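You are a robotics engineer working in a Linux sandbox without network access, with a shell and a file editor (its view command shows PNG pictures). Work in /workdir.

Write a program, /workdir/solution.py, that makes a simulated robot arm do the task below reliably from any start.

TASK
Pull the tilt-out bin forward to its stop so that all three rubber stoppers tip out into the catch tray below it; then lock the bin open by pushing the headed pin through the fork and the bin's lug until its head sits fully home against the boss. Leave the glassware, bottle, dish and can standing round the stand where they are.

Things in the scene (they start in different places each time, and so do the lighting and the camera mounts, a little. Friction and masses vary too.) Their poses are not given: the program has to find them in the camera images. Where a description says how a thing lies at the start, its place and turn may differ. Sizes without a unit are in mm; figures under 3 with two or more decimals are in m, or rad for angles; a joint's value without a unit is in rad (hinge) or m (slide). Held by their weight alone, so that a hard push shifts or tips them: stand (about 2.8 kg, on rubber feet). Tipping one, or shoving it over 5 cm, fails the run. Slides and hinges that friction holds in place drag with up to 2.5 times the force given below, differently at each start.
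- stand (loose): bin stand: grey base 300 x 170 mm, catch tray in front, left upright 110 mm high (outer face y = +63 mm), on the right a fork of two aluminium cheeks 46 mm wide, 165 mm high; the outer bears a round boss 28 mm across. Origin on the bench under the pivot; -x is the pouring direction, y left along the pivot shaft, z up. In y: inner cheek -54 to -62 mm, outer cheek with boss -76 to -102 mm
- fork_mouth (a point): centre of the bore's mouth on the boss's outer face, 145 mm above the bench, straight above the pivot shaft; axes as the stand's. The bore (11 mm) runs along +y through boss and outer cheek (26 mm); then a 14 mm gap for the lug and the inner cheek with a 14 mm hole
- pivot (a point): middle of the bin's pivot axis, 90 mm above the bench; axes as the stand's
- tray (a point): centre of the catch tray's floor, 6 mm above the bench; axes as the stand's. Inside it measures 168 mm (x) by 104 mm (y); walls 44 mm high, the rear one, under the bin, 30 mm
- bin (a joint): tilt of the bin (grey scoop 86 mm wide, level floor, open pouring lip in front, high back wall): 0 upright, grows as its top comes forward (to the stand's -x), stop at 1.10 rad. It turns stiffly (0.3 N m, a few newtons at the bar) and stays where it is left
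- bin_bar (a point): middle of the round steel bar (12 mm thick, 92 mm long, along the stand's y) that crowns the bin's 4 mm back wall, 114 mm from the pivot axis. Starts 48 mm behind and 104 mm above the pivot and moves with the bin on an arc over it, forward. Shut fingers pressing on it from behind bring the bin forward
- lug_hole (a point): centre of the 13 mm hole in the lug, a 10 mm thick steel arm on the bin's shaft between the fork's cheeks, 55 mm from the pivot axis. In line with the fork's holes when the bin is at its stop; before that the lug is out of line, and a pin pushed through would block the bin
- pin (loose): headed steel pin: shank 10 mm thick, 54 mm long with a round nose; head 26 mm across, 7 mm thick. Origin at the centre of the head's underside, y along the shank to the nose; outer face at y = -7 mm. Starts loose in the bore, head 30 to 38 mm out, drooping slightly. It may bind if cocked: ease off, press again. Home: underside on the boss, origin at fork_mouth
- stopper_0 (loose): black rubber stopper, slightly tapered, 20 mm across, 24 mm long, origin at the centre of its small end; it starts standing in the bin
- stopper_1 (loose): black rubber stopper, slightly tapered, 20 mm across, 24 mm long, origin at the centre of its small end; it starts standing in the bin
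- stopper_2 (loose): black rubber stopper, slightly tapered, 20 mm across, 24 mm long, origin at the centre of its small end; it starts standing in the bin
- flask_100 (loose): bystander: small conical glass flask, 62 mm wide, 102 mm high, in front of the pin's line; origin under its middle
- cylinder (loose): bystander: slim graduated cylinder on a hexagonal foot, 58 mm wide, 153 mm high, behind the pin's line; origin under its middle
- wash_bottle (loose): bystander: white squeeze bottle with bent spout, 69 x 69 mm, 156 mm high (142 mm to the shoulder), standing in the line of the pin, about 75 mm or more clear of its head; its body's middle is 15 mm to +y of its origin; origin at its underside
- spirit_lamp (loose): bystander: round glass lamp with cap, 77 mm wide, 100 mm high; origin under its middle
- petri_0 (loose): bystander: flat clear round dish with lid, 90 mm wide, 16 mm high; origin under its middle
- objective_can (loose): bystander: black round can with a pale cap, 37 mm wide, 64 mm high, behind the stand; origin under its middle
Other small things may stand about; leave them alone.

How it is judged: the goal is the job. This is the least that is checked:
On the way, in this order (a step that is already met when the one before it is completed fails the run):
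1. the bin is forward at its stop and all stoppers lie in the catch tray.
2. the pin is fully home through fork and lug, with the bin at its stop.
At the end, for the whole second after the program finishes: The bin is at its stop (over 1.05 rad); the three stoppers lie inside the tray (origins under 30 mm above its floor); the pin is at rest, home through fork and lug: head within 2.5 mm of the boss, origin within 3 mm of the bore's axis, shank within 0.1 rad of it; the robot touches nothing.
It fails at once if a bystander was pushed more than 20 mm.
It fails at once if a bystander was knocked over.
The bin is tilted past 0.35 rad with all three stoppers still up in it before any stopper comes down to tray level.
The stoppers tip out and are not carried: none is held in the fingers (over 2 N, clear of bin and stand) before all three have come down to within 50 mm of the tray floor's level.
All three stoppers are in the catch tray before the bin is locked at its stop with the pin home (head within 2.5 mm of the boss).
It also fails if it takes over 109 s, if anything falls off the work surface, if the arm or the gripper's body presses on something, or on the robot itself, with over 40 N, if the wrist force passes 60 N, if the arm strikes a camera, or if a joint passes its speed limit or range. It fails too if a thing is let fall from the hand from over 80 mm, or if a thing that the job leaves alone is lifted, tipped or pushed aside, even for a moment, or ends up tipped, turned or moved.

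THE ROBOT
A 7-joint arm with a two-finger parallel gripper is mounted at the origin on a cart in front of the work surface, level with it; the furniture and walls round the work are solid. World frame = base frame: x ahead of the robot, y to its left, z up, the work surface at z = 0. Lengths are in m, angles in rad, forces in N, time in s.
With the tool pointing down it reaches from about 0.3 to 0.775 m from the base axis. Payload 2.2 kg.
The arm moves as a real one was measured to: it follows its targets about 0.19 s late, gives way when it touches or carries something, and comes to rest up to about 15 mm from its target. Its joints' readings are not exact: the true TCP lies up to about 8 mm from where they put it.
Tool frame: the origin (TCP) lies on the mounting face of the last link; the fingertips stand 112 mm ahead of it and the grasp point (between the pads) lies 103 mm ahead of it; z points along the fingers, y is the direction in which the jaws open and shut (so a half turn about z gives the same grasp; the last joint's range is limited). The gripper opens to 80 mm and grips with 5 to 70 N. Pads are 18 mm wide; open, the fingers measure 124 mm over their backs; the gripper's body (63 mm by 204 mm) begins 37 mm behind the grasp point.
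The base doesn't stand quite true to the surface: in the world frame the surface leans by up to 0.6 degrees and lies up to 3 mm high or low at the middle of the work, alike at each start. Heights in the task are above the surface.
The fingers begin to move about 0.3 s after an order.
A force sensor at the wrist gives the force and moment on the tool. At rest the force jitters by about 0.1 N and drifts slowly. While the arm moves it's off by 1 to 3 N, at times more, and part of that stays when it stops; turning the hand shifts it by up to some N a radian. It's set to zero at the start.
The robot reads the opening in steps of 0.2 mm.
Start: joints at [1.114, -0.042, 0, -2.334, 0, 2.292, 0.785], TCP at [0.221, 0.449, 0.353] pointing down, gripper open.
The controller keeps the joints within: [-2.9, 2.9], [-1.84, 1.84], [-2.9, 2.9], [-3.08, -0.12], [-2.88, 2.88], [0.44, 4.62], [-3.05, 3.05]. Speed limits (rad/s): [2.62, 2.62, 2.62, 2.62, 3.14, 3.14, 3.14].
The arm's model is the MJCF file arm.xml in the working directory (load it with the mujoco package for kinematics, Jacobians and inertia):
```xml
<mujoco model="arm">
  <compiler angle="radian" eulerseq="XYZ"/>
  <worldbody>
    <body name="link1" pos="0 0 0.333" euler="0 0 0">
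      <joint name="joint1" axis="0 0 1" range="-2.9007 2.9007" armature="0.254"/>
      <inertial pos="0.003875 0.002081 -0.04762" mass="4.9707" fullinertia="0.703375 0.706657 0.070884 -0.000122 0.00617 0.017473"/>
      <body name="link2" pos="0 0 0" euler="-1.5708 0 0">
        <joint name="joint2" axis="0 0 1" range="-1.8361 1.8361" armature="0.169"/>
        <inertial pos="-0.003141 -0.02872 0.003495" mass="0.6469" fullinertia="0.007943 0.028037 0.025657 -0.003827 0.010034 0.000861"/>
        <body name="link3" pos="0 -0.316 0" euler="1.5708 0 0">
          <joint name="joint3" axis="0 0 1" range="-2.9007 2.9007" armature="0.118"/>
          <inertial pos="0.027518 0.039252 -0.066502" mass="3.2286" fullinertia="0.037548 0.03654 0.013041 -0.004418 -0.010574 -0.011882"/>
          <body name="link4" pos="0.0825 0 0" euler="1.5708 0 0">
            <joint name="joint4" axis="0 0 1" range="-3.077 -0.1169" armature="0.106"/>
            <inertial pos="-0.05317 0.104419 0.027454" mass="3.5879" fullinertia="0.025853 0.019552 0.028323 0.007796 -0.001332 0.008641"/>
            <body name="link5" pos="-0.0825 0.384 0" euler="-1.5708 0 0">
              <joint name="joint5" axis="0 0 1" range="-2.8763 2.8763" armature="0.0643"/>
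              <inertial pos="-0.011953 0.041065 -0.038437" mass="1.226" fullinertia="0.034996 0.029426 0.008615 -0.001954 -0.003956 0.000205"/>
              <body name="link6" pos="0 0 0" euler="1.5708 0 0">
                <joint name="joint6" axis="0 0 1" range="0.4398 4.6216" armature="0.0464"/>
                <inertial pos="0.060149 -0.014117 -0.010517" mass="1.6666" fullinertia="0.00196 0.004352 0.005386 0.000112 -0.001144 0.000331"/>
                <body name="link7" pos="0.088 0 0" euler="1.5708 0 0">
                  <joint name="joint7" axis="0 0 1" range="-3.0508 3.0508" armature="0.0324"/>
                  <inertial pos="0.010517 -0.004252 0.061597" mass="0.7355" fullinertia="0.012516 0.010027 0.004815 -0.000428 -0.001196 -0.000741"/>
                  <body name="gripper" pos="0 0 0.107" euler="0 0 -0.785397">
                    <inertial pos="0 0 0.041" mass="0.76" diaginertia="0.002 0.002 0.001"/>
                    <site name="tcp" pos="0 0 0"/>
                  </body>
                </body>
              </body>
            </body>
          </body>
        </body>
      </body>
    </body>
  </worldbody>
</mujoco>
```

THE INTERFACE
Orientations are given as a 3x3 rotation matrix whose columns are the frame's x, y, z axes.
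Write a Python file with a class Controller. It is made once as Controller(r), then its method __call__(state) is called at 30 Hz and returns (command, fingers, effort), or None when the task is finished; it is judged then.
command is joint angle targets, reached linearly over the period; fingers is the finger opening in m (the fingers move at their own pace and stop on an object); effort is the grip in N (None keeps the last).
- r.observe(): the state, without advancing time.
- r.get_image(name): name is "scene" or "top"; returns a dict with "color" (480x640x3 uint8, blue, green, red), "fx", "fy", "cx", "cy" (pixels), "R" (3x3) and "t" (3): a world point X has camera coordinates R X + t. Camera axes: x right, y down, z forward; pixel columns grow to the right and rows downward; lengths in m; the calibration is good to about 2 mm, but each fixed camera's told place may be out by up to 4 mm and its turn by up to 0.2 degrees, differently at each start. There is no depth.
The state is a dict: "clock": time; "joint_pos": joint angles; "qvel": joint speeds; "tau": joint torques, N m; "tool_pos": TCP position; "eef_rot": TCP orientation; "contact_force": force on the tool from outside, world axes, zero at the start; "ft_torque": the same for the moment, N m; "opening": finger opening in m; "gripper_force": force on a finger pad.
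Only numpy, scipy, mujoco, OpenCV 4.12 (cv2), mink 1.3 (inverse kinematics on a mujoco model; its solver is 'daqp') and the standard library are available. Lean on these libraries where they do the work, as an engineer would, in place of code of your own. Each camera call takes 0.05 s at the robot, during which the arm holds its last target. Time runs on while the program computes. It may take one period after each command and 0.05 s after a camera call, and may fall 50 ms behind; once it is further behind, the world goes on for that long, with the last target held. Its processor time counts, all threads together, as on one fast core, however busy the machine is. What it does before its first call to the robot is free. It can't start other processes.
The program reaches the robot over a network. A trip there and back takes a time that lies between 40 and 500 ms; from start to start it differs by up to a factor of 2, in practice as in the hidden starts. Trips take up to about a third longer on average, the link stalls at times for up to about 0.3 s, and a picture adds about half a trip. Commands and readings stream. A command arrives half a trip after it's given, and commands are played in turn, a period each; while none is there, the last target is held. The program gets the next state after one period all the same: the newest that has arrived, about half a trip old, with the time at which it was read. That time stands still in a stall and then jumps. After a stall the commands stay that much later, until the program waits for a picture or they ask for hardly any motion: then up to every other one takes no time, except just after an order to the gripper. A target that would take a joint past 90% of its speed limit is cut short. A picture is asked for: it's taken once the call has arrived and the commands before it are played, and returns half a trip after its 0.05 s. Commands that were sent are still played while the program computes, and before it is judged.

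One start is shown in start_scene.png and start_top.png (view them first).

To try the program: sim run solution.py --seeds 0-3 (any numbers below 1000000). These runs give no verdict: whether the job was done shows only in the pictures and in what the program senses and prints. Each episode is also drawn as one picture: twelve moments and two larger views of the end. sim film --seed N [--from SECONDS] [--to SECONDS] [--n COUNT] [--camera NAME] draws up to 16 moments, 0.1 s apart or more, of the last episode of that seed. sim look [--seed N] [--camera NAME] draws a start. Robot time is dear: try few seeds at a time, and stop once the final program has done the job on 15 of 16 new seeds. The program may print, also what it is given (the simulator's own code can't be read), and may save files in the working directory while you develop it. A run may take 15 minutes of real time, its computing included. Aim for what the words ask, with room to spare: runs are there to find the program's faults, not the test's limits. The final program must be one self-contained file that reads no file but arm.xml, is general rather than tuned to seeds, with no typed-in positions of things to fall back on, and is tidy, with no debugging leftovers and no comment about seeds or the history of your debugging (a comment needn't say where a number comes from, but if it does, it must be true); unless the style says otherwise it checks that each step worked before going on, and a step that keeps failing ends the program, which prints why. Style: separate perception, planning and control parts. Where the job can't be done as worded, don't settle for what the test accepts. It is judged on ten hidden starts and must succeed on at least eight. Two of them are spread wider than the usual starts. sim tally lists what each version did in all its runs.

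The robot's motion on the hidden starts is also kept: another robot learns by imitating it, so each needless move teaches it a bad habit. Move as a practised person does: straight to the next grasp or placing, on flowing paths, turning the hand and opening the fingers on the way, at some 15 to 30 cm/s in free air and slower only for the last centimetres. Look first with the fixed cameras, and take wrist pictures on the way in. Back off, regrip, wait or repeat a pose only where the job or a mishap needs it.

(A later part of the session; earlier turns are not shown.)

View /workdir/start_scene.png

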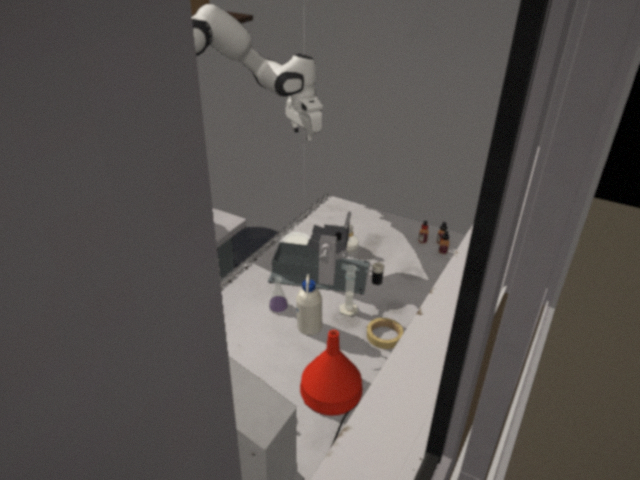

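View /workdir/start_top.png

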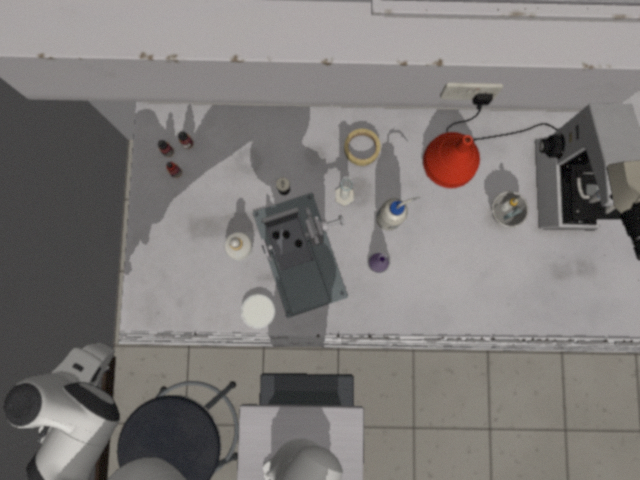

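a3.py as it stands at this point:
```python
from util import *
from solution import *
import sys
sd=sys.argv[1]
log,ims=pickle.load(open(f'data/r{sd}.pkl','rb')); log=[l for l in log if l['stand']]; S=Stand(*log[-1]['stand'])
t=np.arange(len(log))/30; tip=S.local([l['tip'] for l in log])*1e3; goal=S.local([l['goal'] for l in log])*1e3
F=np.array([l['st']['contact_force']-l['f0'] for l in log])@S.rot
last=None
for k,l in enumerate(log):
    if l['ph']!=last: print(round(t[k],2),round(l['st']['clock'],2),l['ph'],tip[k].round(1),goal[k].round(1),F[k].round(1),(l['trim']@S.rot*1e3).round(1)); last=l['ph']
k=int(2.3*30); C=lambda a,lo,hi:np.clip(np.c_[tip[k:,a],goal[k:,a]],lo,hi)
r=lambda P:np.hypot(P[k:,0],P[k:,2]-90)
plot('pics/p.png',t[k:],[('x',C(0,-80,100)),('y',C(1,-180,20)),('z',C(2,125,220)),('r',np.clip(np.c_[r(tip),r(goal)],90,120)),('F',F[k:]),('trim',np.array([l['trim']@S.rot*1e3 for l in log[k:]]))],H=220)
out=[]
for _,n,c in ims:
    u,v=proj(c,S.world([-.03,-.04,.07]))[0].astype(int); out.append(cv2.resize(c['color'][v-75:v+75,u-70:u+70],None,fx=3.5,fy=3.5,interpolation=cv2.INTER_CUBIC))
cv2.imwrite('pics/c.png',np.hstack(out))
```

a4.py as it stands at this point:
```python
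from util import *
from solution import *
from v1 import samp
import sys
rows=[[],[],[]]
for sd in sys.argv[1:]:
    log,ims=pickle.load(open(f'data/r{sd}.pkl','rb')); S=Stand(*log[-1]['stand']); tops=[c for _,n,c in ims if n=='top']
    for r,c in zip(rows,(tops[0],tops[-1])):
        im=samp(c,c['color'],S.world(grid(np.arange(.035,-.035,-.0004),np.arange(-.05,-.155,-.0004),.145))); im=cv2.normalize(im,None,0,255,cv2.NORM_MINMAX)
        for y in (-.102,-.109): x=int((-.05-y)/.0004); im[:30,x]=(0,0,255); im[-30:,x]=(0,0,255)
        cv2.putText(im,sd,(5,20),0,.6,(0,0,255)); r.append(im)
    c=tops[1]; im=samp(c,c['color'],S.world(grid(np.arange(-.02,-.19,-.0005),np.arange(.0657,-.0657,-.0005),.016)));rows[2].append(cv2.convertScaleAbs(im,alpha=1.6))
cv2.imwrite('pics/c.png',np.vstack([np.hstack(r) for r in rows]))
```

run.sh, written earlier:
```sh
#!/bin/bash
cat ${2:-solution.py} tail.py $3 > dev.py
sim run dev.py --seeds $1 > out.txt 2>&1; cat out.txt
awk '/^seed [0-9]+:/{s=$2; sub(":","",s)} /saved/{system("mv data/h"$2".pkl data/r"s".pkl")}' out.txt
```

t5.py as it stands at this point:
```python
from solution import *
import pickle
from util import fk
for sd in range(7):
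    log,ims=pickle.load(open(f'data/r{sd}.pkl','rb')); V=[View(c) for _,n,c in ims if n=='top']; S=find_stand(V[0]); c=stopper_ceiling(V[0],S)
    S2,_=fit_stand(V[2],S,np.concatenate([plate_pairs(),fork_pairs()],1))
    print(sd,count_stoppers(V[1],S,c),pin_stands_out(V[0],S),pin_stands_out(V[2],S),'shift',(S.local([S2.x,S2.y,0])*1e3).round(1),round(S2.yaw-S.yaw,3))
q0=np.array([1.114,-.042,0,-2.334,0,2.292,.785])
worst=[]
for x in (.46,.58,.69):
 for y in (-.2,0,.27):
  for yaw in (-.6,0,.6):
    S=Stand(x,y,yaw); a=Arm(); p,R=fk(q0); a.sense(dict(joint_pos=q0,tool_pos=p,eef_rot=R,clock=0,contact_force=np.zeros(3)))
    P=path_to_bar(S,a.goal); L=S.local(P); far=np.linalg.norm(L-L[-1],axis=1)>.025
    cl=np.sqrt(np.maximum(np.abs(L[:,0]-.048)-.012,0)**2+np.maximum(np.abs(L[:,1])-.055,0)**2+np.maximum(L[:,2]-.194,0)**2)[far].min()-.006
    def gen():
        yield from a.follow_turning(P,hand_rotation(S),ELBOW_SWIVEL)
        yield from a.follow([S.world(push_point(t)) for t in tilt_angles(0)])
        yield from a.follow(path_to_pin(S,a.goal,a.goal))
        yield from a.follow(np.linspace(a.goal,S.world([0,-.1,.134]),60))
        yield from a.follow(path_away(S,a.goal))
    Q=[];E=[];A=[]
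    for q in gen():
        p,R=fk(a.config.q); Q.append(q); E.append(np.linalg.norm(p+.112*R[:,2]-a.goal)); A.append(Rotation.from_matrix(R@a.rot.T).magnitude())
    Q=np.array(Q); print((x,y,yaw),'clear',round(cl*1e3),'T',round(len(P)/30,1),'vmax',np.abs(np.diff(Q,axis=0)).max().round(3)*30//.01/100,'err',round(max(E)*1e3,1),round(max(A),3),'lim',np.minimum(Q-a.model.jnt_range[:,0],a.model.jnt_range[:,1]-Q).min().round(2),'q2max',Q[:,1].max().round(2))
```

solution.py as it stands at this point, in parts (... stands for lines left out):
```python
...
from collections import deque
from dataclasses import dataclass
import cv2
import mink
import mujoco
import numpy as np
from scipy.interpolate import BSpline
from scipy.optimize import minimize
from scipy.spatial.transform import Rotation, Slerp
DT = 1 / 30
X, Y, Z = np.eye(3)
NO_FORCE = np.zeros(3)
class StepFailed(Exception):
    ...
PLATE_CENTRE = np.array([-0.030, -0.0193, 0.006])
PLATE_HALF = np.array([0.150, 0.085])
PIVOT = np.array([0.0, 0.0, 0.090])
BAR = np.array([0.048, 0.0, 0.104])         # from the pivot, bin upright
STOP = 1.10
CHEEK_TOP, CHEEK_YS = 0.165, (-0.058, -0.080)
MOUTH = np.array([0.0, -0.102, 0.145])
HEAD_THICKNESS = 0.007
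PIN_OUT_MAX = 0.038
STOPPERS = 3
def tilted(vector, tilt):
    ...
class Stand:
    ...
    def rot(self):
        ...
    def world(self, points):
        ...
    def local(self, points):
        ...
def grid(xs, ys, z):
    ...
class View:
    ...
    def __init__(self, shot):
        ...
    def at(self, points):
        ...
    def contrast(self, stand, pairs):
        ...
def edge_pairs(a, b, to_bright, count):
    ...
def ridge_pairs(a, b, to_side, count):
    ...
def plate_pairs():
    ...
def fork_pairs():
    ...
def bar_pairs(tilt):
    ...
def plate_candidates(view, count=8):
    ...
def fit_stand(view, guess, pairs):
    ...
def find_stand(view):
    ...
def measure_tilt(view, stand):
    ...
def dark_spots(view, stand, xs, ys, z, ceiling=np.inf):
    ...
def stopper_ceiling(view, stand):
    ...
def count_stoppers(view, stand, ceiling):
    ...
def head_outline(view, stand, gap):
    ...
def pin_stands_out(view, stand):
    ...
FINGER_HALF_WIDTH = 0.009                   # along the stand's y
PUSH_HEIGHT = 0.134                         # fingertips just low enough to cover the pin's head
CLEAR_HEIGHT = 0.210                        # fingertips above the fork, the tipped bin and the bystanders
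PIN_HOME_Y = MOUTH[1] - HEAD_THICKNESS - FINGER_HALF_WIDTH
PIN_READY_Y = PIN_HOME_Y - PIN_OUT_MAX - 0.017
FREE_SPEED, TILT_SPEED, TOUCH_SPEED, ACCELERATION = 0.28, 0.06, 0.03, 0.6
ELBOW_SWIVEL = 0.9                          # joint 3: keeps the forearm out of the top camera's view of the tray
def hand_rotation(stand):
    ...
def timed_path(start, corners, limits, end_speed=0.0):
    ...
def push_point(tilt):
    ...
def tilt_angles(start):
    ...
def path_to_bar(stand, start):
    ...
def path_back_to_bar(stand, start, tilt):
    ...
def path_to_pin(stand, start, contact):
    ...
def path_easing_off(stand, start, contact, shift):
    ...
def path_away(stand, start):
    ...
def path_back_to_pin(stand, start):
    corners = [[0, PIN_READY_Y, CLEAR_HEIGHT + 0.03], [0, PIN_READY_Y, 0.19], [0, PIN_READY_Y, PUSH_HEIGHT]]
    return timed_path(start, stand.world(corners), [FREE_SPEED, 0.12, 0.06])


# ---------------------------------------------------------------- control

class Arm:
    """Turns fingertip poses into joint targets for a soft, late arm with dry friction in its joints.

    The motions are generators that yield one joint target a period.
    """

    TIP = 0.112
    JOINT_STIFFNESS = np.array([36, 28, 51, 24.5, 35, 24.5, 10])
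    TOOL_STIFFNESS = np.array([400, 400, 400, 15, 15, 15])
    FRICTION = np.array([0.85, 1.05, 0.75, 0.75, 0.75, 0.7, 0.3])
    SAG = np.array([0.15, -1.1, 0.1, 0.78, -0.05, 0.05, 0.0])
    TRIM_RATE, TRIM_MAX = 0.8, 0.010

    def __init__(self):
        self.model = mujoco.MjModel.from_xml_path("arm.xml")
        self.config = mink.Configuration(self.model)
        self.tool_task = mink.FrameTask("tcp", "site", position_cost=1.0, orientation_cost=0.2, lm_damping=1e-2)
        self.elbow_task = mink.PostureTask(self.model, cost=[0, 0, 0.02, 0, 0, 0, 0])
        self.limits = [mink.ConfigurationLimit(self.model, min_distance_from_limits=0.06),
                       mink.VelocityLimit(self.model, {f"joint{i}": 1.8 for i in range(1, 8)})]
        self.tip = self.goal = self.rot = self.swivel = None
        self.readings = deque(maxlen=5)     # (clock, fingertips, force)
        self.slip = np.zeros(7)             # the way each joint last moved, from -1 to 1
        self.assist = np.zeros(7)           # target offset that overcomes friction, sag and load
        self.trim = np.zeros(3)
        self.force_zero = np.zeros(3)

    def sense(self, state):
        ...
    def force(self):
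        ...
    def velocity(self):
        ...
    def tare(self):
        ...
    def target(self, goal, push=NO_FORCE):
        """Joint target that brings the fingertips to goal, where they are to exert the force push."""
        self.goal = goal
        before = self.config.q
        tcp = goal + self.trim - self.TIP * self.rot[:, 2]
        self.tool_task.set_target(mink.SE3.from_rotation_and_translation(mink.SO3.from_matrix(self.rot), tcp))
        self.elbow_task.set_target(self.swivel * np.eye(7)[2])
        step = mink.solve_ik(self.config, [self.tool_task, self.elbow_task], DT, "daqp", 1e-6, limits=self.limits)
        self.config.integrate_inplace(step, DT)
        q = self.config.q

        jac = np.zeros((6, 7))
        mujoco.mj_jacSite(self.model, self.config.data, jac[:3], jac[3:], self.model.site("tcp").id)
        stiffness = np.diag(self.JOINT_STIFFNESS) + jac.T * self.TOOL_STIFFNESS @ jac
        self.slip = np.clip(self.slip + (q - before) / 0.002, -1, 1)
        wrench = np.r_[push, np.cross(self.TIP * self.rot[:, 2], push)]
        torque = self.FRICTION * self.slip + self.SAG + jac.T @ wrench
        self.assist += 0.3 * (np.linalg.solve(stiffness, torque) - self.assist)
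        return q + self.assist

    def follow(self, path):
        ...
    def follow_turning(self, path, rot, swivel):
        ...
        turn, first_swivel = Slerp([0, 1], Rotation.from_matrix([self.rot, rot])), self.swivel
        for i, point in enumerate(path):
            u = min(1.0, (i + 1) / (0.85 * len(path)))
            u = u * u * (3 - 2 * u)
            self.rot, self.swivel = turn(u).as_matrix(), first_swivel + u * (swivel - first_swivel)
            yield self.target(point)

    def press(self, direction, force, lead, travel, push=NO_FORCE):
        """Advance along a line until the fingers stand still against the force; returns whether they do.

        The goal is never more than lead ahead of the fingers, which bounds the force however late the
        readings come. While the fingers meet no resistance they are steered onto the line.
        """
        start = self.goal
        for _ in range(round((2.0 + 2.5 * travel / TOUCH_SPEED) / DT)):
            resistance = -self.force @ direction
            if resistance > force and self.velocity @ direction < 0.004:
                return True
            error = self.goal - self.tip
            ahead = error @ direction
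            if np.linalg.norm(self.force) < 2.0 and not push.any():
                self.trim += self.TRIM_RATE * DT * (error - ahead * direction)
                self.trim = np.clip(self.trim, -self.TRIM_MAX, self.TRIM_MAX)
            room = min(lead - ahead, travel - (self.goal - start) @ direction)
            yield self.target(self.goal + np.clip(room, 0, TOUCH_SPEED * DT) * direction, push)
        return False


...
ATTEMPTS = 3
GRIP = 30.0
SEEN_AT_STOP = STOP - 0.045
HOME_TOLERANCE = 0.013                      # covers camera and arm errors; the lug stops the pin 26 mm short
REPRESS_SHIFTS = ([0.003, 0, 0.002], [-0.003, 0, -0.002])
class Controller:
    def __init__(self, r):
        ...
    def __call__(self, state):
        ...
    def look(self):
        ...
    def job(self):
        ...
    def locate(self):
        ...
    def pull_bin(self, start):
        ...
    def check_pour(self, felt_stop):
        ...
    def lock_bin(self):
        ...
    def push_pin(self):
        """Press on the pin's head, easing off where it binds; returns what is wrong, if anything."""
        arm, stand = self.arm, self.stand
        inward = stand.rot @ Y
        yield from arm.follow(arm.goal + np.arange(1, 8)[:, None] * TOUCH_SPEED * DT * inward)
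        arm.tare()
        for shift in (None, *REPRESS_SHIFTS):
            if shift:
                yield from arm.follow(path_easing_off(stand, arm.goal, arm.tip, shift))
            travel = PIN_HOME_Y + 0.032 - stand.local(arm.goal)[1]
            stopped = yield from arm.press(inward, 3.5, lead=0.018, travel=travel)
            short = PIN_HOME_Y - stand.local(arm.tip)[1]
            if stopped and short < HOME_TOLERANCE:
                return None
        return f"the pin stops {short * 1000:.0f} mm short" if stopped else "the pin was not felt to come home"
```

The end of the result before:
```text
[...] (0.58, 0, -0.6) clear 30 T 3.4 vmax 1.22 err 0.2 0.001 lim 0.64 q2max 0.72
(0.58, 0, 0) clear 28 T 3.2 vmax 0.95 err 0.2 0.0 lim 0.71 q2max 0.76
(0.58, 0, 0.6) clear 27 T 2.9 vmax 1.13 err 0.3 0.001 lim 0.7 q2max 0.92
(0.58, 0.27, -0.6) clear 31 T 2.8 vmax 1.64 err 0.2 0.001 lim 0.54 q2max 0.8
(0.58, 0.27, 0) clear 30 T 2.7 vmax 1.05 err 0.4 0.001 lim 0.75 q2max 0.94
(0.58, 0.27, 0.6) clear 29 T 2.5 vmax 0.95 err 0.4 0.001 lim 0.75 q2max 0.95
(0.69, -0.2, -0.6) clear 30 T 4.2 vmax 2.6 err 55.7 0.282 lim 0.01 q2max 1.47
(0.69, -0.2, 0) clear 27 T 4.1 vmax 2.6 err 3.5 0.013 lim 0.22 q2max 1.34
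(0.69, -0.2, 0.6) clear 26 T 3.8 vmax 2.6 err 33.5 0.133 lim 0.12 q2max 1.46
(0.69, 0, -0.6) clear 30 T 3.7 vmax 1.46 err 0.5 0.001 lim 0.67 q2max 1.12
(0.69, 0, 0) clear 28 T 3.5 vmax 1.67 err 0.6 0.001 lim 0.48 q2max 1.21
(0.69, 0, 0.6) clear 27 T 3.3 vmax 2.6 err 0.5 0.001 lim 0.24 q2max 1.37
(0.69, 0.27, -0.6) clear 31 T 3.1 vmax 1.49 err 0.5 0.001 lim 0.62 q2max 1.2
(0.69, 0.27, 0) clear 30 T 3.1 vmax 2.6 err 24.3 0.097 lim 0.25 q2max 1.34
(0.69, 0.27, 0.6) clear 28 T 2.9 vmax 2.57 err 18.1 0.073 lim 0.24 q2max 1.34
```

```bash
cd /workdir; python - <<'E'
s=open('solution.py').read()
s=s.replace('''        self.config = mink.Configuration(self.model)
''','''        self.model.joint("joint4").range[1] = self.STRAIGHTEST_ELBOW
        self.config = mink.Configuration(self.model)
''').replace('''    TRIM_RATE, TRIM_MAX = 0.8, 0.010
''','''    TRIM_RATE, TRIM_MAX = 0.8, 0.010
    STRAIGHTEST_ELBOW = -0.75               # at the edge of its reach the hand leans rather than the arm locking
''').replace("orientation_cost=0.2,","orientation_cost=0.05,").replace("cost=[0, 0, 0.02, 0","cost=[0, 0, 0.01, 0").replace("mink.ConfigurationLimit(self.model, min","mink.ConfigurationLimit(self.model, gain=0.2, min")
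open('solution.py','w').write(s)
E
sed -i 's/(.46,.58,.69)/(.5,.64,.67)/; s/(-.2,0,.27)/(-.17,.26)/' t5.py; python t5.py | tail -18
python - <<'E'
from solution import *
import pickle
for sd in range(7):
    log,ims=pickle.load(open(f'data/r{sd}.pkl','rb')); V=[View(c) for _,n,c in ims if n=='top']; S=Stand(*log[-1]['stand'])
    o=[]
    for cx,cy in ((.107,-.092),(-.167,.053)):
        g=S.world(grid(np.arange(-.016,.016,.0005)+cx,np.arange(-.016,.016,.0005)+cy,.006)); a,b=V[0].at(g),V[2].at(g)
        k=np.unravel_index(cv2.matchTemplate(b,a[8:-8,8:-8],cv2.TM_CCOEFF_NORMED).argmax(),(17,17)); o.append((np.array(k)-8)*.5)
    print(sd,o)
E
```

```text
(0.5, -0.17, -0.6) clear 29 T 3.7 vmax 1.01 err 0.2 0.0 lim 0.55 q2max 0.58
(0.5, -0.17, 0) clear 27 T 3.5 vmax 1.01 err 0.2 0.0 lim 0.62 q2max 0.67
(0.5, -0.17, 0.6) clear 26 T 3.2 vmax 1.4 err 0.3 0.001 lim 0.47 q2max 0.87
(0.5, 0.26, -0.6) clear 31 T 2.6 vmax 1.73 err 0.4 0.001 lim 0.33 q2max 0.53
(0.5, 0.26, 0) clear 30 T 2.5 vmax 1.37 err 0.2 0.001 lim 0.57 q2max 0.67
(0.5, 0.26, 0.6) clear 29 T 2.2 vmax 1.1 err 0.3 0.001 lim 0.75 q2max 0.69
(0.64, -0.17, -0.6) clear 30 T 4.0 vmax 1.34 err 0.4 0.001 lim 0.18 q2max 1.07
(0.64, -0.17, 0) clear 27 T 3.9 vmax 0.89 err 0.3 0.0 lim 0.39 q2max 1.02
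(0.64, -0.17, 0.6) clear 26 T 3.6 vmax 1.83 err 11.4 0.127 lim 0.02 q2max 1.27
(0.64, 0.26, -0.6) clear 31 T 3.0 vmax 1.22 err 0.3 0.001 lim 0.47 q2max 0.98
(0.64, 0.26, 0) clear 30 T 2.9 vmax 1.73 err 7.2 0.081 lim 0.03 q2max 1.17
(0.64, 0.26, 0.6) clear 29 T 2.7 vmax 1.34 err 0.6 0.001 lim 0.06 q2max 1.16
(0.67, -0.17, -0.6) clear 30 T 4.1 vmax 1.73 err 10.2 0.115 lim 0.03 q2max 1.18
(0.67, -0.17, 0) clear 27 T 3.9 vmax 1.05 err 0.3 0.001 lim 0.11 q2max 1.15
(0.67, -0.17, 0.6) clear 26 T 3.6 vmax 1.83 err 26.2 0.315 lim 0.02 q2max 1.27
(0.67, 0.26, -0.6) clear 31 T 3.1 vmax 1.25 err 0.4 0.001 lim 0.24 q2max 1.09
(0.67, 0.26, 0) clear 30 T 3.0 vmax 1.83 err 23.2 0.275 lim 0.03 q2max 1.2
(0.67, 0.26, 0.6) clear 28 T 2.8 vmax 1.76 err 15.6 0.18 lim 0.02 q2max 1.2
0 [array([0., 0.]), array([0., 0.])]
1 [array([0., 0.]), array([0., 0.])]
2 [array([0., 0.]), array([0., 0.])]
3 [array([0., 0.]), array([0., 0.])]
4 [array([0., 0.]), array([0., 0.])]
5 [array([0., 0.]), array([0., 0.])]
6 [array([0., 0.]), array([0., 0.])]
```

```bash
cd /workdir; python - <<'E'
s=open('solution.py').read()
def rep(a,b):
    global s
    assert a in s,a
    s=s.replace(a,b)
rep('''        self.model = mujoco.MjModel.from_xml_path("arm.xml")
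''','''        spec = mujoco.MjSpec.from_file("arm.xml")
        spec.body("gripper").add_site(name="tip", pos=self.TIP * Z)
        self.model = spec.compile()
''')
rep('mink.FrameTask("tcp"','mink.FrameTask("tip"')
rep('''        tcp = goal + self.trim - self.TIP * self.rot[:, 2]
        self.tool_task.set_target(mink.SE3.from_rotation_and_translation(mink.SO3.from_matrix(self.rot), tcp))
''','''        pose = mink.SE3.from_rotation_and_translation(mink.SO3.from_matrix(self.rot), goal + self.trim)
        self.tool_task.set_target(pose)
''')
rep("= -0.75    ","= -0.65    ")
open('solution.py','w').write(s)
E
python t5.py | tail -18
cat > stage.py <<'E'

# staged mishap: the first pull stops at 0.9 rad and its check is waved through, so the lug blocks the pin
_D=Controller
class Controller(_D):
    n=0
    def pull_bin(s,start):
        s.n+=1
        if s.n>2: return (yield from _D.pull_bin(s,start))
        lim=0.55 if s.n==1 else 0.93
        for t in tilt_angles(start):
            if t>lim: break
            yield s.arm.target(s.stand.world(push_point(t)),s.stand.rot@tilted(-X,t-.45)*3)
        for i in range(20): yield s.arm.target(s.arm.goal)
        return False
    def check_pour(s,f):
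        r=_D.check_pour(s,f); print('check',r)
        return (STOP,None) if s.n==2 else r
E
./run.sh 7 solution.py stage.py; python a3.py 7
```

View /workdir/pics/p.png

View /workdir/pics/c.png

```text
(0.5, -0.17, -0.6) clear 29 T 3.7 vmax 1.01 err 0.2 0.0 lim 0.55 q2max 0.58
(0.5, -0.17, 0) clear 27 T 3.5 vmax 1.01 err 0.2 0.0 lim 0.62 q2max 0.67
(0.5, -0.17, 0.6) clear 26 T 3.2 vmax 1.4 err 0.3 0.001 lim 0.47 q2max 0.87
(0.5, 0.26, -0.6) clear 31 T 2.6 vmax 1.73 err 0.4 0.001 lim 0.33 q2max 0.53
(0.5, 0.26, 0) clear 30 T 2.5 vmax 1.37 err 0.2 0.001 lim 0.57 q2max 0.67
(0.5, 0.26, 0.6) clear 29 T 2.2 vmax 1.1 err 0.3 0.001 lim 0.75 q2max 0.69
(0.64, -0.17, -0.6) clear 30 T 4.0 vmax 1.34 err 0.4 0.001 lim 0.28 q2max 1.07
(0.64, -0.17, 0) clear 27 T 3.9 vmax 0.89 err 0.3 0.0 lim 0.49 q2max 1.02
(0.64, -0.17, 0.6) clear 26 T 3.6 vmax 1.83 err 0.6 0.052 lim 0.01 q2max 1.31
(0.64, 0.26, -0.6) clear 31 T 3.0 vmax 1.22 err 0.3 0.001 lim 0.57 q2max 0.98
(0.64, 0.26, 0) clear 30 T 2.9 vmax 1.83 err 0.7 0.026 lim 0.04 q2max 1.19
(0.64, 0.26, 0.6) clear 29 T 2.7 vmax 1.34 err 0.6 0.001 lim 0.16 q2max 1.16
(0.67, -0.17, -0.6) clear 30 T 4.1 vmax 1.91 err 0.7 0.045 lim 0.03 q2max 1.21
(0.67, -0.17, 0) clear 27 T 3.9 vmax 1.05 err 0.3 0.001 lim 0.21 q2max 1.15
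(0.67, -0.17, 0.6) clear 26 T 3.6 vmax 1.83 err 1.9 0.158 lim 0.01 q2max 1.31
(0.67, 0.26, -0.6) clear 31 T 3.1 vmax 1.25 err 0.4 0.001 lim 0.34 q2max 1.09
(0.67, 0.26, 0) clear 30 T 3.0 vmax 2.24 err 1.6 0.136 lim 0.02 q2max 1.24
(0.67, 0.26, 0.6) clear 28 T 2.8 vmax 1.85 err 0.9 0.081 lim 0.02 q2max 1.24
seed 7: ran (27.85 s, 0.2 s of it while the program computed)
  peaks (forces smoothed over 0.04 s; joint_speed as a share of its limit): {'wrist_N': 16.68, 'joint_speed': 0.37}
  printed:
    check (np.float64(0.5000000000000001), 'the bin is short of its stop, at 0.50 rad')
    Attempt 1: the bin is short of its stop, at 0.50 rad.
    check (np.float64(0.8800000000000001), 'the bin is short of its stop, at 0.88 rad')
    Attempt 2: the pin stops 27 mm short.
    The bin is at its stop and 3 of 3 stoppers show in the tray.
    check (1.1, None)
    Done: the bin is tipped and the pin is home.
    saved 556206
seed 7 drawn, picture: /workdir/pics/film_23_7.png
1 run
0.0 0.0 job/follow_turning [-435.6  246.9  240.1] [-434.1  246.5  240.1] [0. 0. 0.] [0. 0. 0.]
3.07 3.57 job/pull_bin [105.   24.2 202. ] [ 69.1   0.  179.8] [-0.2  2.4 -0.4] [0. 0. 0.]
4.7 5.19 job/follow [ 19.2   2.2 192.7] [  9.5   0.  189.8] [ 6.4  1.6 -1.3] [0. 0. 0.]
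8.27 9.18 job/pull_bin [ 53.    1.4 211.3] [ 23.7  -0.  189.6] [ 0.7  1.8 -0.5] [0. 0. 0.]
9.83 10.75 job/follow [-18.8   1.6 186.3] [-26.4   0.  181. ] [3.7 1.1 0.8] [0. 0. 0.]
11.53 12.4 job/lock_bin/push_pin/follow [   2.8 -164.4  199.3] [   0. -172.  134.] [-0.7 -0.8  0.4] [0. 0. 0.]
11.77 13.28 job/lock_bin/push_pin/press [  -1.6 -172.9  132. ] [   0. -165.  134.] [ 0.3 -0.1  0.2] [ 0.  -0.   0.1]
13.1 14.61 job/lock_bin/push_pin/follow [   1.2 -144.9  135.7] [   0.  -127.3  134. ] [-0.  -4.5 -0.2] [-0.5  0.  -0.3]
13.87 15.38 job/lock_bin/push_pin/press [   1.3 -147.3  135.3] [  -3.  -152.1  132. ] [-0.   0.3  0.1] [-0.6  0.  -0.4]
14.73 16.24 job/follow [  -3.5 -145.   131.1] [  -3.  -127.8  132.2] [ 0.3 -3.9  0.5] [-2.   0.  -1.2]
16.73 18.23 job/pull_bin/pull_bin [-18.6  -1.1 215.1] [-34.3  -0.  176.6] [ 0.8 -0.4  1.4] [-2.   0.  -1.2]
17.03 18.54 job/pull_bin/pull_bin/press [-25.2   3.5 190. ] [-41.4   0.  172.1] [-1.  -1.1 11. ] [-2.   0.  -1.2]
18.2 19.7 job/follow [-45.1   3.6 178.7] [-56.3   0.  157. ] [ 2.7 -0.  14.7] [-2.   0.  -1.2]
19.97 21.48 job/lock_bin/push_pin/follow [  -1.2 -176.3  174.4] [   0. -172.  134.] [-1.3 -2.1  0.5] [-2.   0.  -1.2]
20.2 22.18 job/lock_bin/push_pin/press [  -1.2 -172.5  131.9] [   0. -165.  134.] [ 0.3  0.1 -0. ] [-2.   0.  -1.1]
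22.47 24.45 job/lock_bin/follow [   0.  -119.1  135.1] [  -0.  -101.4  134. ] [-0.6 -4.9  0.9] [-0.7  0.  -1. ]
23.7 25.68 job [  -9.3 -232.8  225.6] [ -25.3 -285.2  230. ] [ 1.8 -0.1  1.6] [-0.7  0.  -1. ]
```

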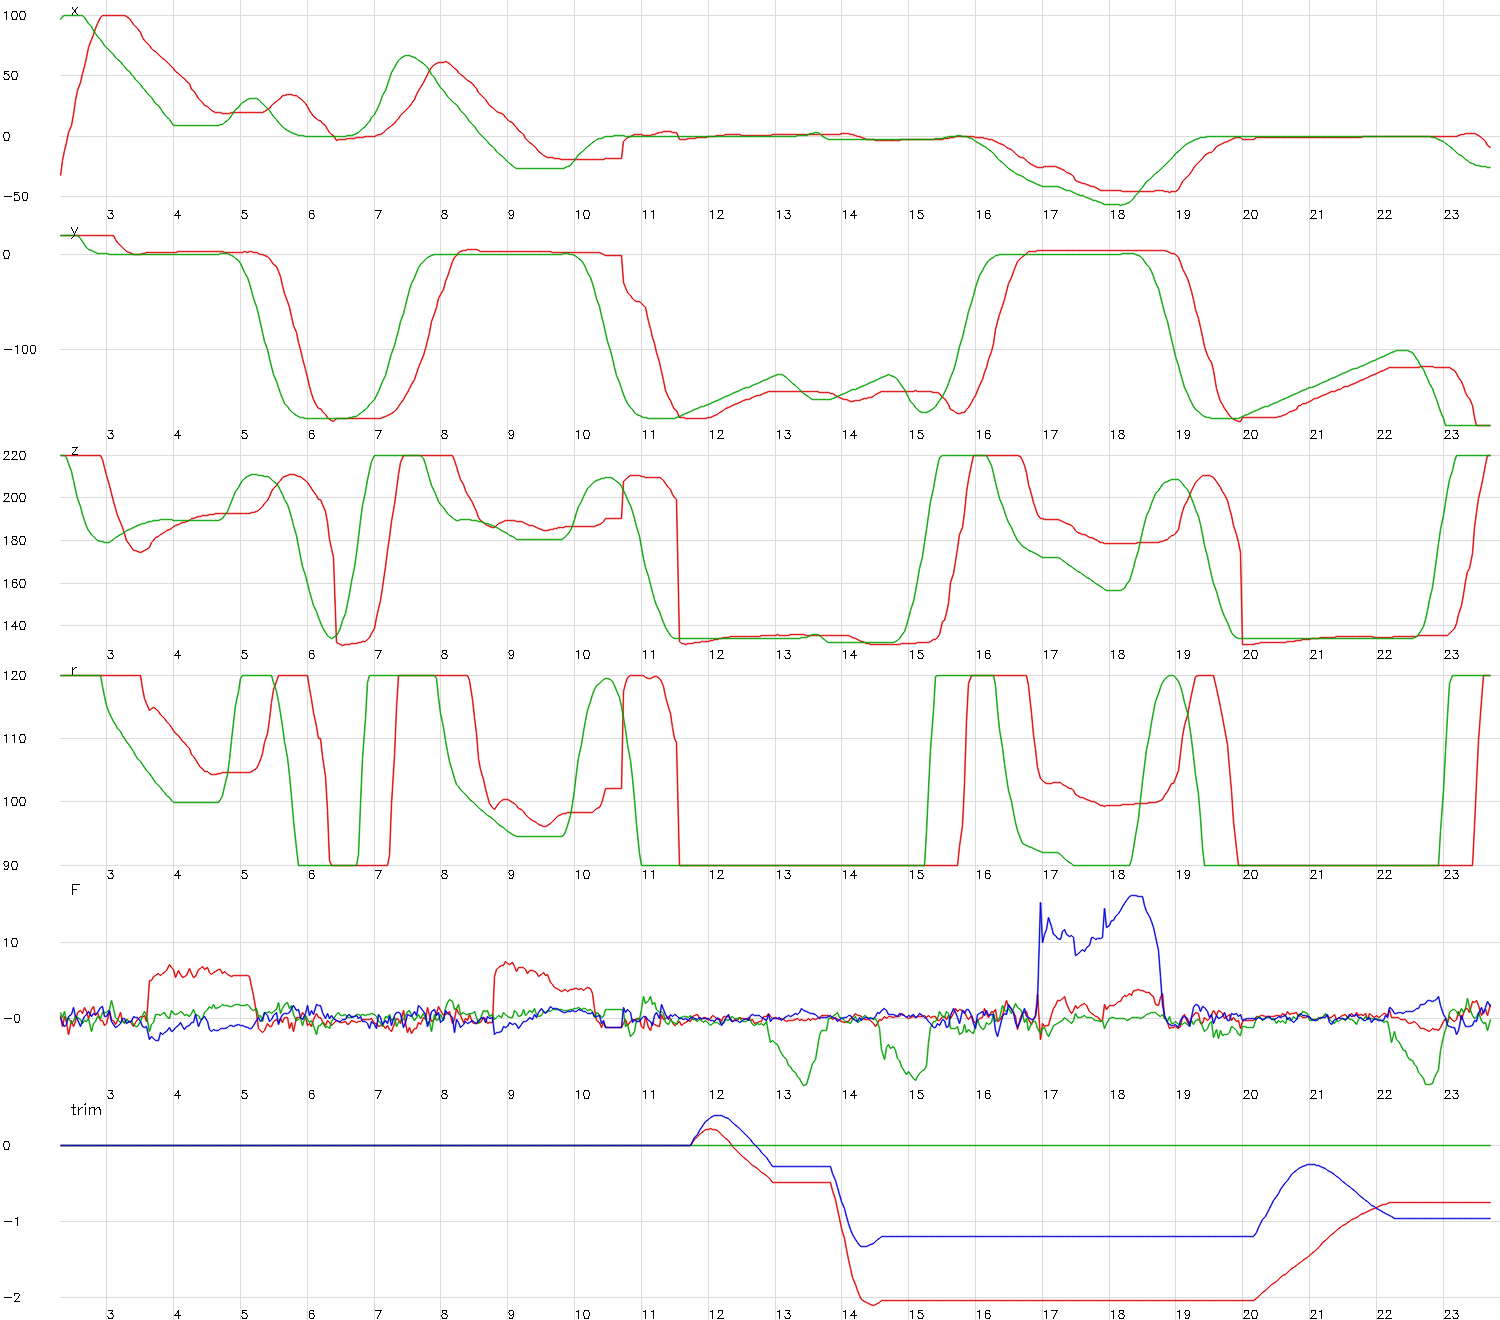

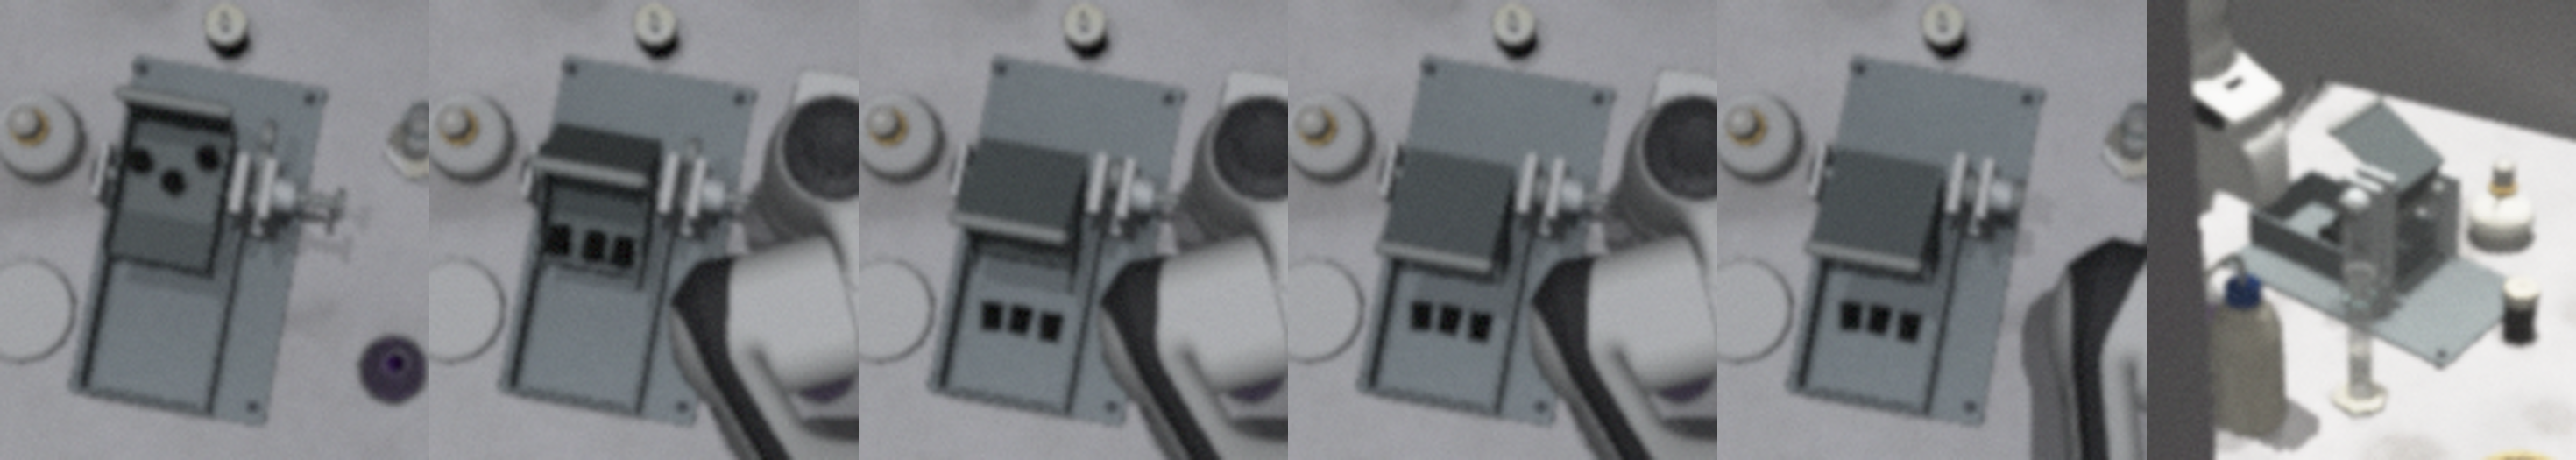

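```bash
cd /workdir; python - <<'E'
s=open('solution.py').read()
def rep(a,b):
    global s
    assert a in s,a
    s=s.replace(a,b)
rep('''    def press(self,''','''    def await_release(self):
        """Hold still until the late readings show that the fingers are free."""
        for _ in range(round(1.5 / DT)):
            if np.linalg.norm(self.force) < 2.0:
                return
            yield self.target(self.goal)

    def press(self,''')
rep('''arm.tip, shift))
''','''arm.tip, shift))
                yield from arm.await_release()
''')
open('solution.py','w').write(s)
E
sed -i 's/    n=0/    n=1/' stage.py; ./run.sh 8 solution.py stage.py; python a3.py 8
./run.sh 100-107 | grep -v picture; python a4.py 100 101 102 103 104 105 106 107
cat > a5.py <<'E'
from solution import *
import pickle,sys
for sd in sys.argv[1:]:
    log,ims=pickle.load(open(f'data/r{sd}.pkl','rb')); S=Stand(*log[-1]['stand']); V=[View(c) for _,n,c in ims if n=='top']
    tip=S.local([l['tip'] for l in log])*1e3; F=np.array([l['st']['contact_force']-l['f0'] for l in log])@S.rot; ph=[l['ph'] for l in log]
    kb=max(k for k,p in enumerate(ph) if p.endswith('pull_bin/press') or p.endswith('pull_bin'))+1; kp=max(k for k,p in enumerate(ph) if p.endswith('pin/press'))+1
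    k0=min(k for k,p in enumerate(ph) if 'push_pin' in p)
    # largest change anywhere round the stand on the unoccluded side
    print(sd,np.round(log[-1]['stand'],2),'stop',tip[kb,::2].round(0),'home',tip[kp].round(1),'Fpin',np.abs(F[k0+8:,1]).max().round(1),'tilt',round(measure_tilt(V[-1],S),2),'n',count_stoppers(V[-1],S,stopper_ceiling(V[0],S)),'pics',len(V))
E
python a5.py 100 101 102 103 104 105 106 107
```

View /workdir/pics/c.png

```text
seed 8: ran (26.64 s, 0.18 s of it while the program computed)
  peaks (forces smoothed over 0.04 s; joint_speed as a share of its limit): {'wrist_N': 17.98, 'joint_speed': 0.38}
  printed:
    check (np.float64(0.8900000000000001), 'the bin is short of its stop, at 0.89 rad')
    Attempt 1: the pin stops 28 mm short.
    The bin is at its stop and 3 of 3 stoppers show in the tray.
    check (1.1, None)
    Done: the bin is tipped and the pin is home.
    saved 337440
seed 8 drawn, picture: /workdir/pics/film_24_8.png
1 run
0.0 0.0 job/follow_turning [-254.   422.5  240.1] [-252.9  421.7  240.1] [0. 0. 0.] [0. 0. 0.]
2.83 3.42 job/pull_bin [100.7  62.9 212.9] [ 69.1   0.  179.8] [ 2.9 -1.2  0.9] [0. 0. 0.]
5.13 5.68 job/follow [-14.9  -0.9 185.7] [-26.9  -0.  180.7] [ 8.9 -1.8 -0.2] [0. 0. 0.]
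6.83 7.43 job/lock_bin/push_pin/follow [  -3.3 -175.3  181.8] [  -0. -172.  134.] [ 1.6 -1.6 -0.5] [0. 0. 0.]
7.07 8.18 job/lock_bin/push_pin/press [   0.8 -173.6  132.1] [  -0. -165.  134.] [-0.1 -0.2  0. ] [-0.  0.  0.]
8.6 9.73 job/lock_bin/push_pin/follow [   0.5 -146.1  137.4] [   0.  -128.6  134. ] [ 0.7 -4.8  0.3] [-1.4  0.   0.1]
9.13 10.28 job/lock_bin/push_pin/await_release [ 1.000e-01 -1.456e+02  1.391e+02] [   3.  -154.1  136. ] [ 1.6 -7.   0.1] [-1.4  0.   0.1]
9.43 10.58 job/lock_bin/push_pin/press [  -0.4 -147.3  137.4] [   3.  -153.1  136. ] [0.1 0.5 0.1] [-1.3  0.   0. ]
10.63 11.76 job/lock_bin/push_pin/follow [   3.2 -146.1  137.3] [   3.  -128.4  136. ] [ 0.4 -4.2 -0.1] [-0.7  0.   0.2]
11.2 12.32 job/lock_bin/push_pin/await_release [   2.4 -145.7  138.9] [  -3.  -154.1  132. ] [ 1.3 -7.3 -1.6] [-0.7  0.   0.2]
11.47 12.61 job/lock_bin/push_pin/press [   1.5 -147.   137.3] [  -3.  -153.1  132. ] [ 0.2 -0.2 -0.2] [-0.8  0.   0. ]
12.47 13.61 job/follow [  -3.1 -146.   132.6] [  -3.  -128.7  132.2] [ 0.4 -3.9 -0.2] [-1.2  0.  -0.2]
14.47 15.57 job/pull_bin/pull_bin [ -6.8 -10.1 225.9] [-34.3  -0.  176.6] [-0.3  0.4 -0.9] [-1.2  0.  -0.2]
14.77 15.91 job/pull_bin/pull_bin/press [-24.7   4.4 194.8] [-41.4   0.  172.1] [ 0.8 -2.4 -0.9] [-1.2  0.  -0.2]
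16.2 17.35 job/follow [-43.5   3.2 179.1] [-55.4   0.  158. ] [ 2.6  2.  15.2] [-1.2  0.  -0.2]
17.97 19.07 job/lock_bin/push_pin/follow [  -7.7 -166.8  196.6] [  -0. -172.  134.] [-0.8 -3.2  1. ] [-1.2  0.  -0.2]
18.2 20.01 job/lock_bin/push_pin/press [   0.2 -172.9  133.1] [  -0. -165.  134.] [-0.1 -0.2 -0.2] [-1.2  0.  -0.1]
20.9 22.71 job/lock_bin/follow [  -0.6 -120.3  135.6] [  -0.  -102.7  134. ] [ 0.9 -4.6 -0.9] [-1.   0.  -1.1]
22.13 23.96 job [ -12.4 -176.7  189.1] [ -73.7 -265.6  230. ] [-0.   0.  -0.4] [-1.   0.  -1.1]
seed 100: ran (14.74 s, 0.19 s of it while the program computed)
  peaks (forces smoothed over 0.04 s; joint_speed as a share of its limit): {'wrist_N': 14.21, 'joint_speed': 0.36}
  printed:
    The bin is at its stop and 3 of 3 stoppers show in the tray.
    Done: the bin is tipped and the pin is home.
    saved 725924
seed 101: ran (15.33 s, 0.22 s of it while the program computed)
  peaks (forces smoothed over 0.04 s; joint_speed as a share of its limit): {'wrist_N': 14.56, 'joint_speed': 0.39}
  printed:
    The bin is at its stop and 3 of 3 stoppers show in the tray.
    Done: the bin is tipped and the pin is home.
    saved 644533
seed 102: ran (14.63 s, 0.17 s of it while the program computed)
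  peaks (forces smoothed over 0.04 s; joint_speed as a share of its limit): {'wrist_N': 14.6, 'joint_speed': 0.36}
  printed:
    The bin is at its stop and 3 of 3 stoppers show in the tray.
    Done: the bin is tipped and the pin is home.
    saved 21308
seed 103: ran (40.38 s, 0.2 s of it while the program computed)
  peaks (forces smoothed over 0.04 s; joint_speed as a share of its limit): {'wrist_N': 15.06, 'joint_speed': 0.37}
  printed:
    The bin is at its stop and 3 of 3 stoppers show in the tray.
    Attempt 1: the pin stops 13 mm short.
    The bin is at its stop and 3 of 3 stoppers show in the tray.
    Attempt 2: the pin stops 13 mm short.
    The bin is at its stop and 3 of 3 stoppers show in the tray.
    Attempt 3: the pin stops 13 mm short.
    Stopped: after 3 attempts, the pin stops 13 mm short.
    saved 462406
seed 104: ran (14.1 s, 0.14 s of it while the program computed)
  peaks (forces smoothed over 0.04 s; joint_speed as a share of its limit): {'wrist_N': 12.25, 'joint_speed': 0.36}
  printed:
    The bin is at its stop and 3 of 3 stoppers show in the tray.
    Done: the bin is tipped and the pin is home.
    saved 237434
seed 105: ran (14.14 s, 0.18 s of it while the program computed)
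  peaks (forces smoothed over 0.04 s; joint_speed as a share of its limit): {'wrist_N': 14.33, 'joint_speed': 0.36}
  printed:
    The bin is at its stop and 3 of 3 stoppers show in the tray.
    Done: the bin is tipped and the pin is home.
    saved 20417
seed 106: ran (14.88 s, 0.17 s of it while the program computed)
  peaks (forces smoothed over 0.04 s; joint_speed as a share of its limit): {'wrist_N': 14.85, 'joint_speed': 0.35}
  printed:
    The bin is at its stop and 2 of 3 stoppers show in the tray; the rest are taken to lie under the tipped bin, out of sight.
    Done: the bin is tipped and the pin is home.
    saved 761217
seed 107: ran (14.6 s, 0.17 s of it while the program computed)
  peaks (forces smoothed over 0.04 s; joint_speed as a share of its limit): {'wrist_N': 14.65, 'joint_speed': 0.37}
  printed:
    The bin is at its stop and 3 of 3 stoppers show in the tray.
    Done: the bin is tipped and the pin is home.
    saved 242454
8 run
100 [ 0.62  0.07 -0.32] stop [-35. 175.] home [   0.4 -111.1  134.8] Fpin 8.3 tilt 1.08 n 3 pics 3
101 [0.54 0.03 0.06] stop [-37. 176.] home [  -0.8 -119.8  135.8] Fpin 8.1 tilt 1.09 n 3 pics 3
102 [ 0.6   0.01 -0.14] stop [-39. 175.] home [  -0.6 -123.4  135.4] Fpin 8.1 tilt 1.08 n 3 pics 3
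103 [ 0.59 -0.04  0.25] stop [-38. 175.] home [  -2.9 -131.   132.2] Fpin 9.7 tilt 1.09 n 3 pics 4
104 [ 0.63  0.07 -0.26] stop [-33. 177.] home [   0.6 -116.3  135. ] Fpin 8.3 tilt 1.08 n 3 pics 3
105 [ 0.59  0.13 -0.  ] stop [-39. 175.] home [  -0.4 -126.2  135.4] Fpin 8.9 tilt 1.09 n 3 pics 3
106 [ 0.61 -0.02 -0.03] stop [-33. 176.] home [  -0.5 -117.9  135. ] Fpin 8.4 tilt 1.11 n 3 pics 3
107 [0.59 0.01 0.16] stop [-36. 176.] home [  -0.4 -118.4  135.1] Fpin 8.4 tilt 1.08 n 3 pics 3
```

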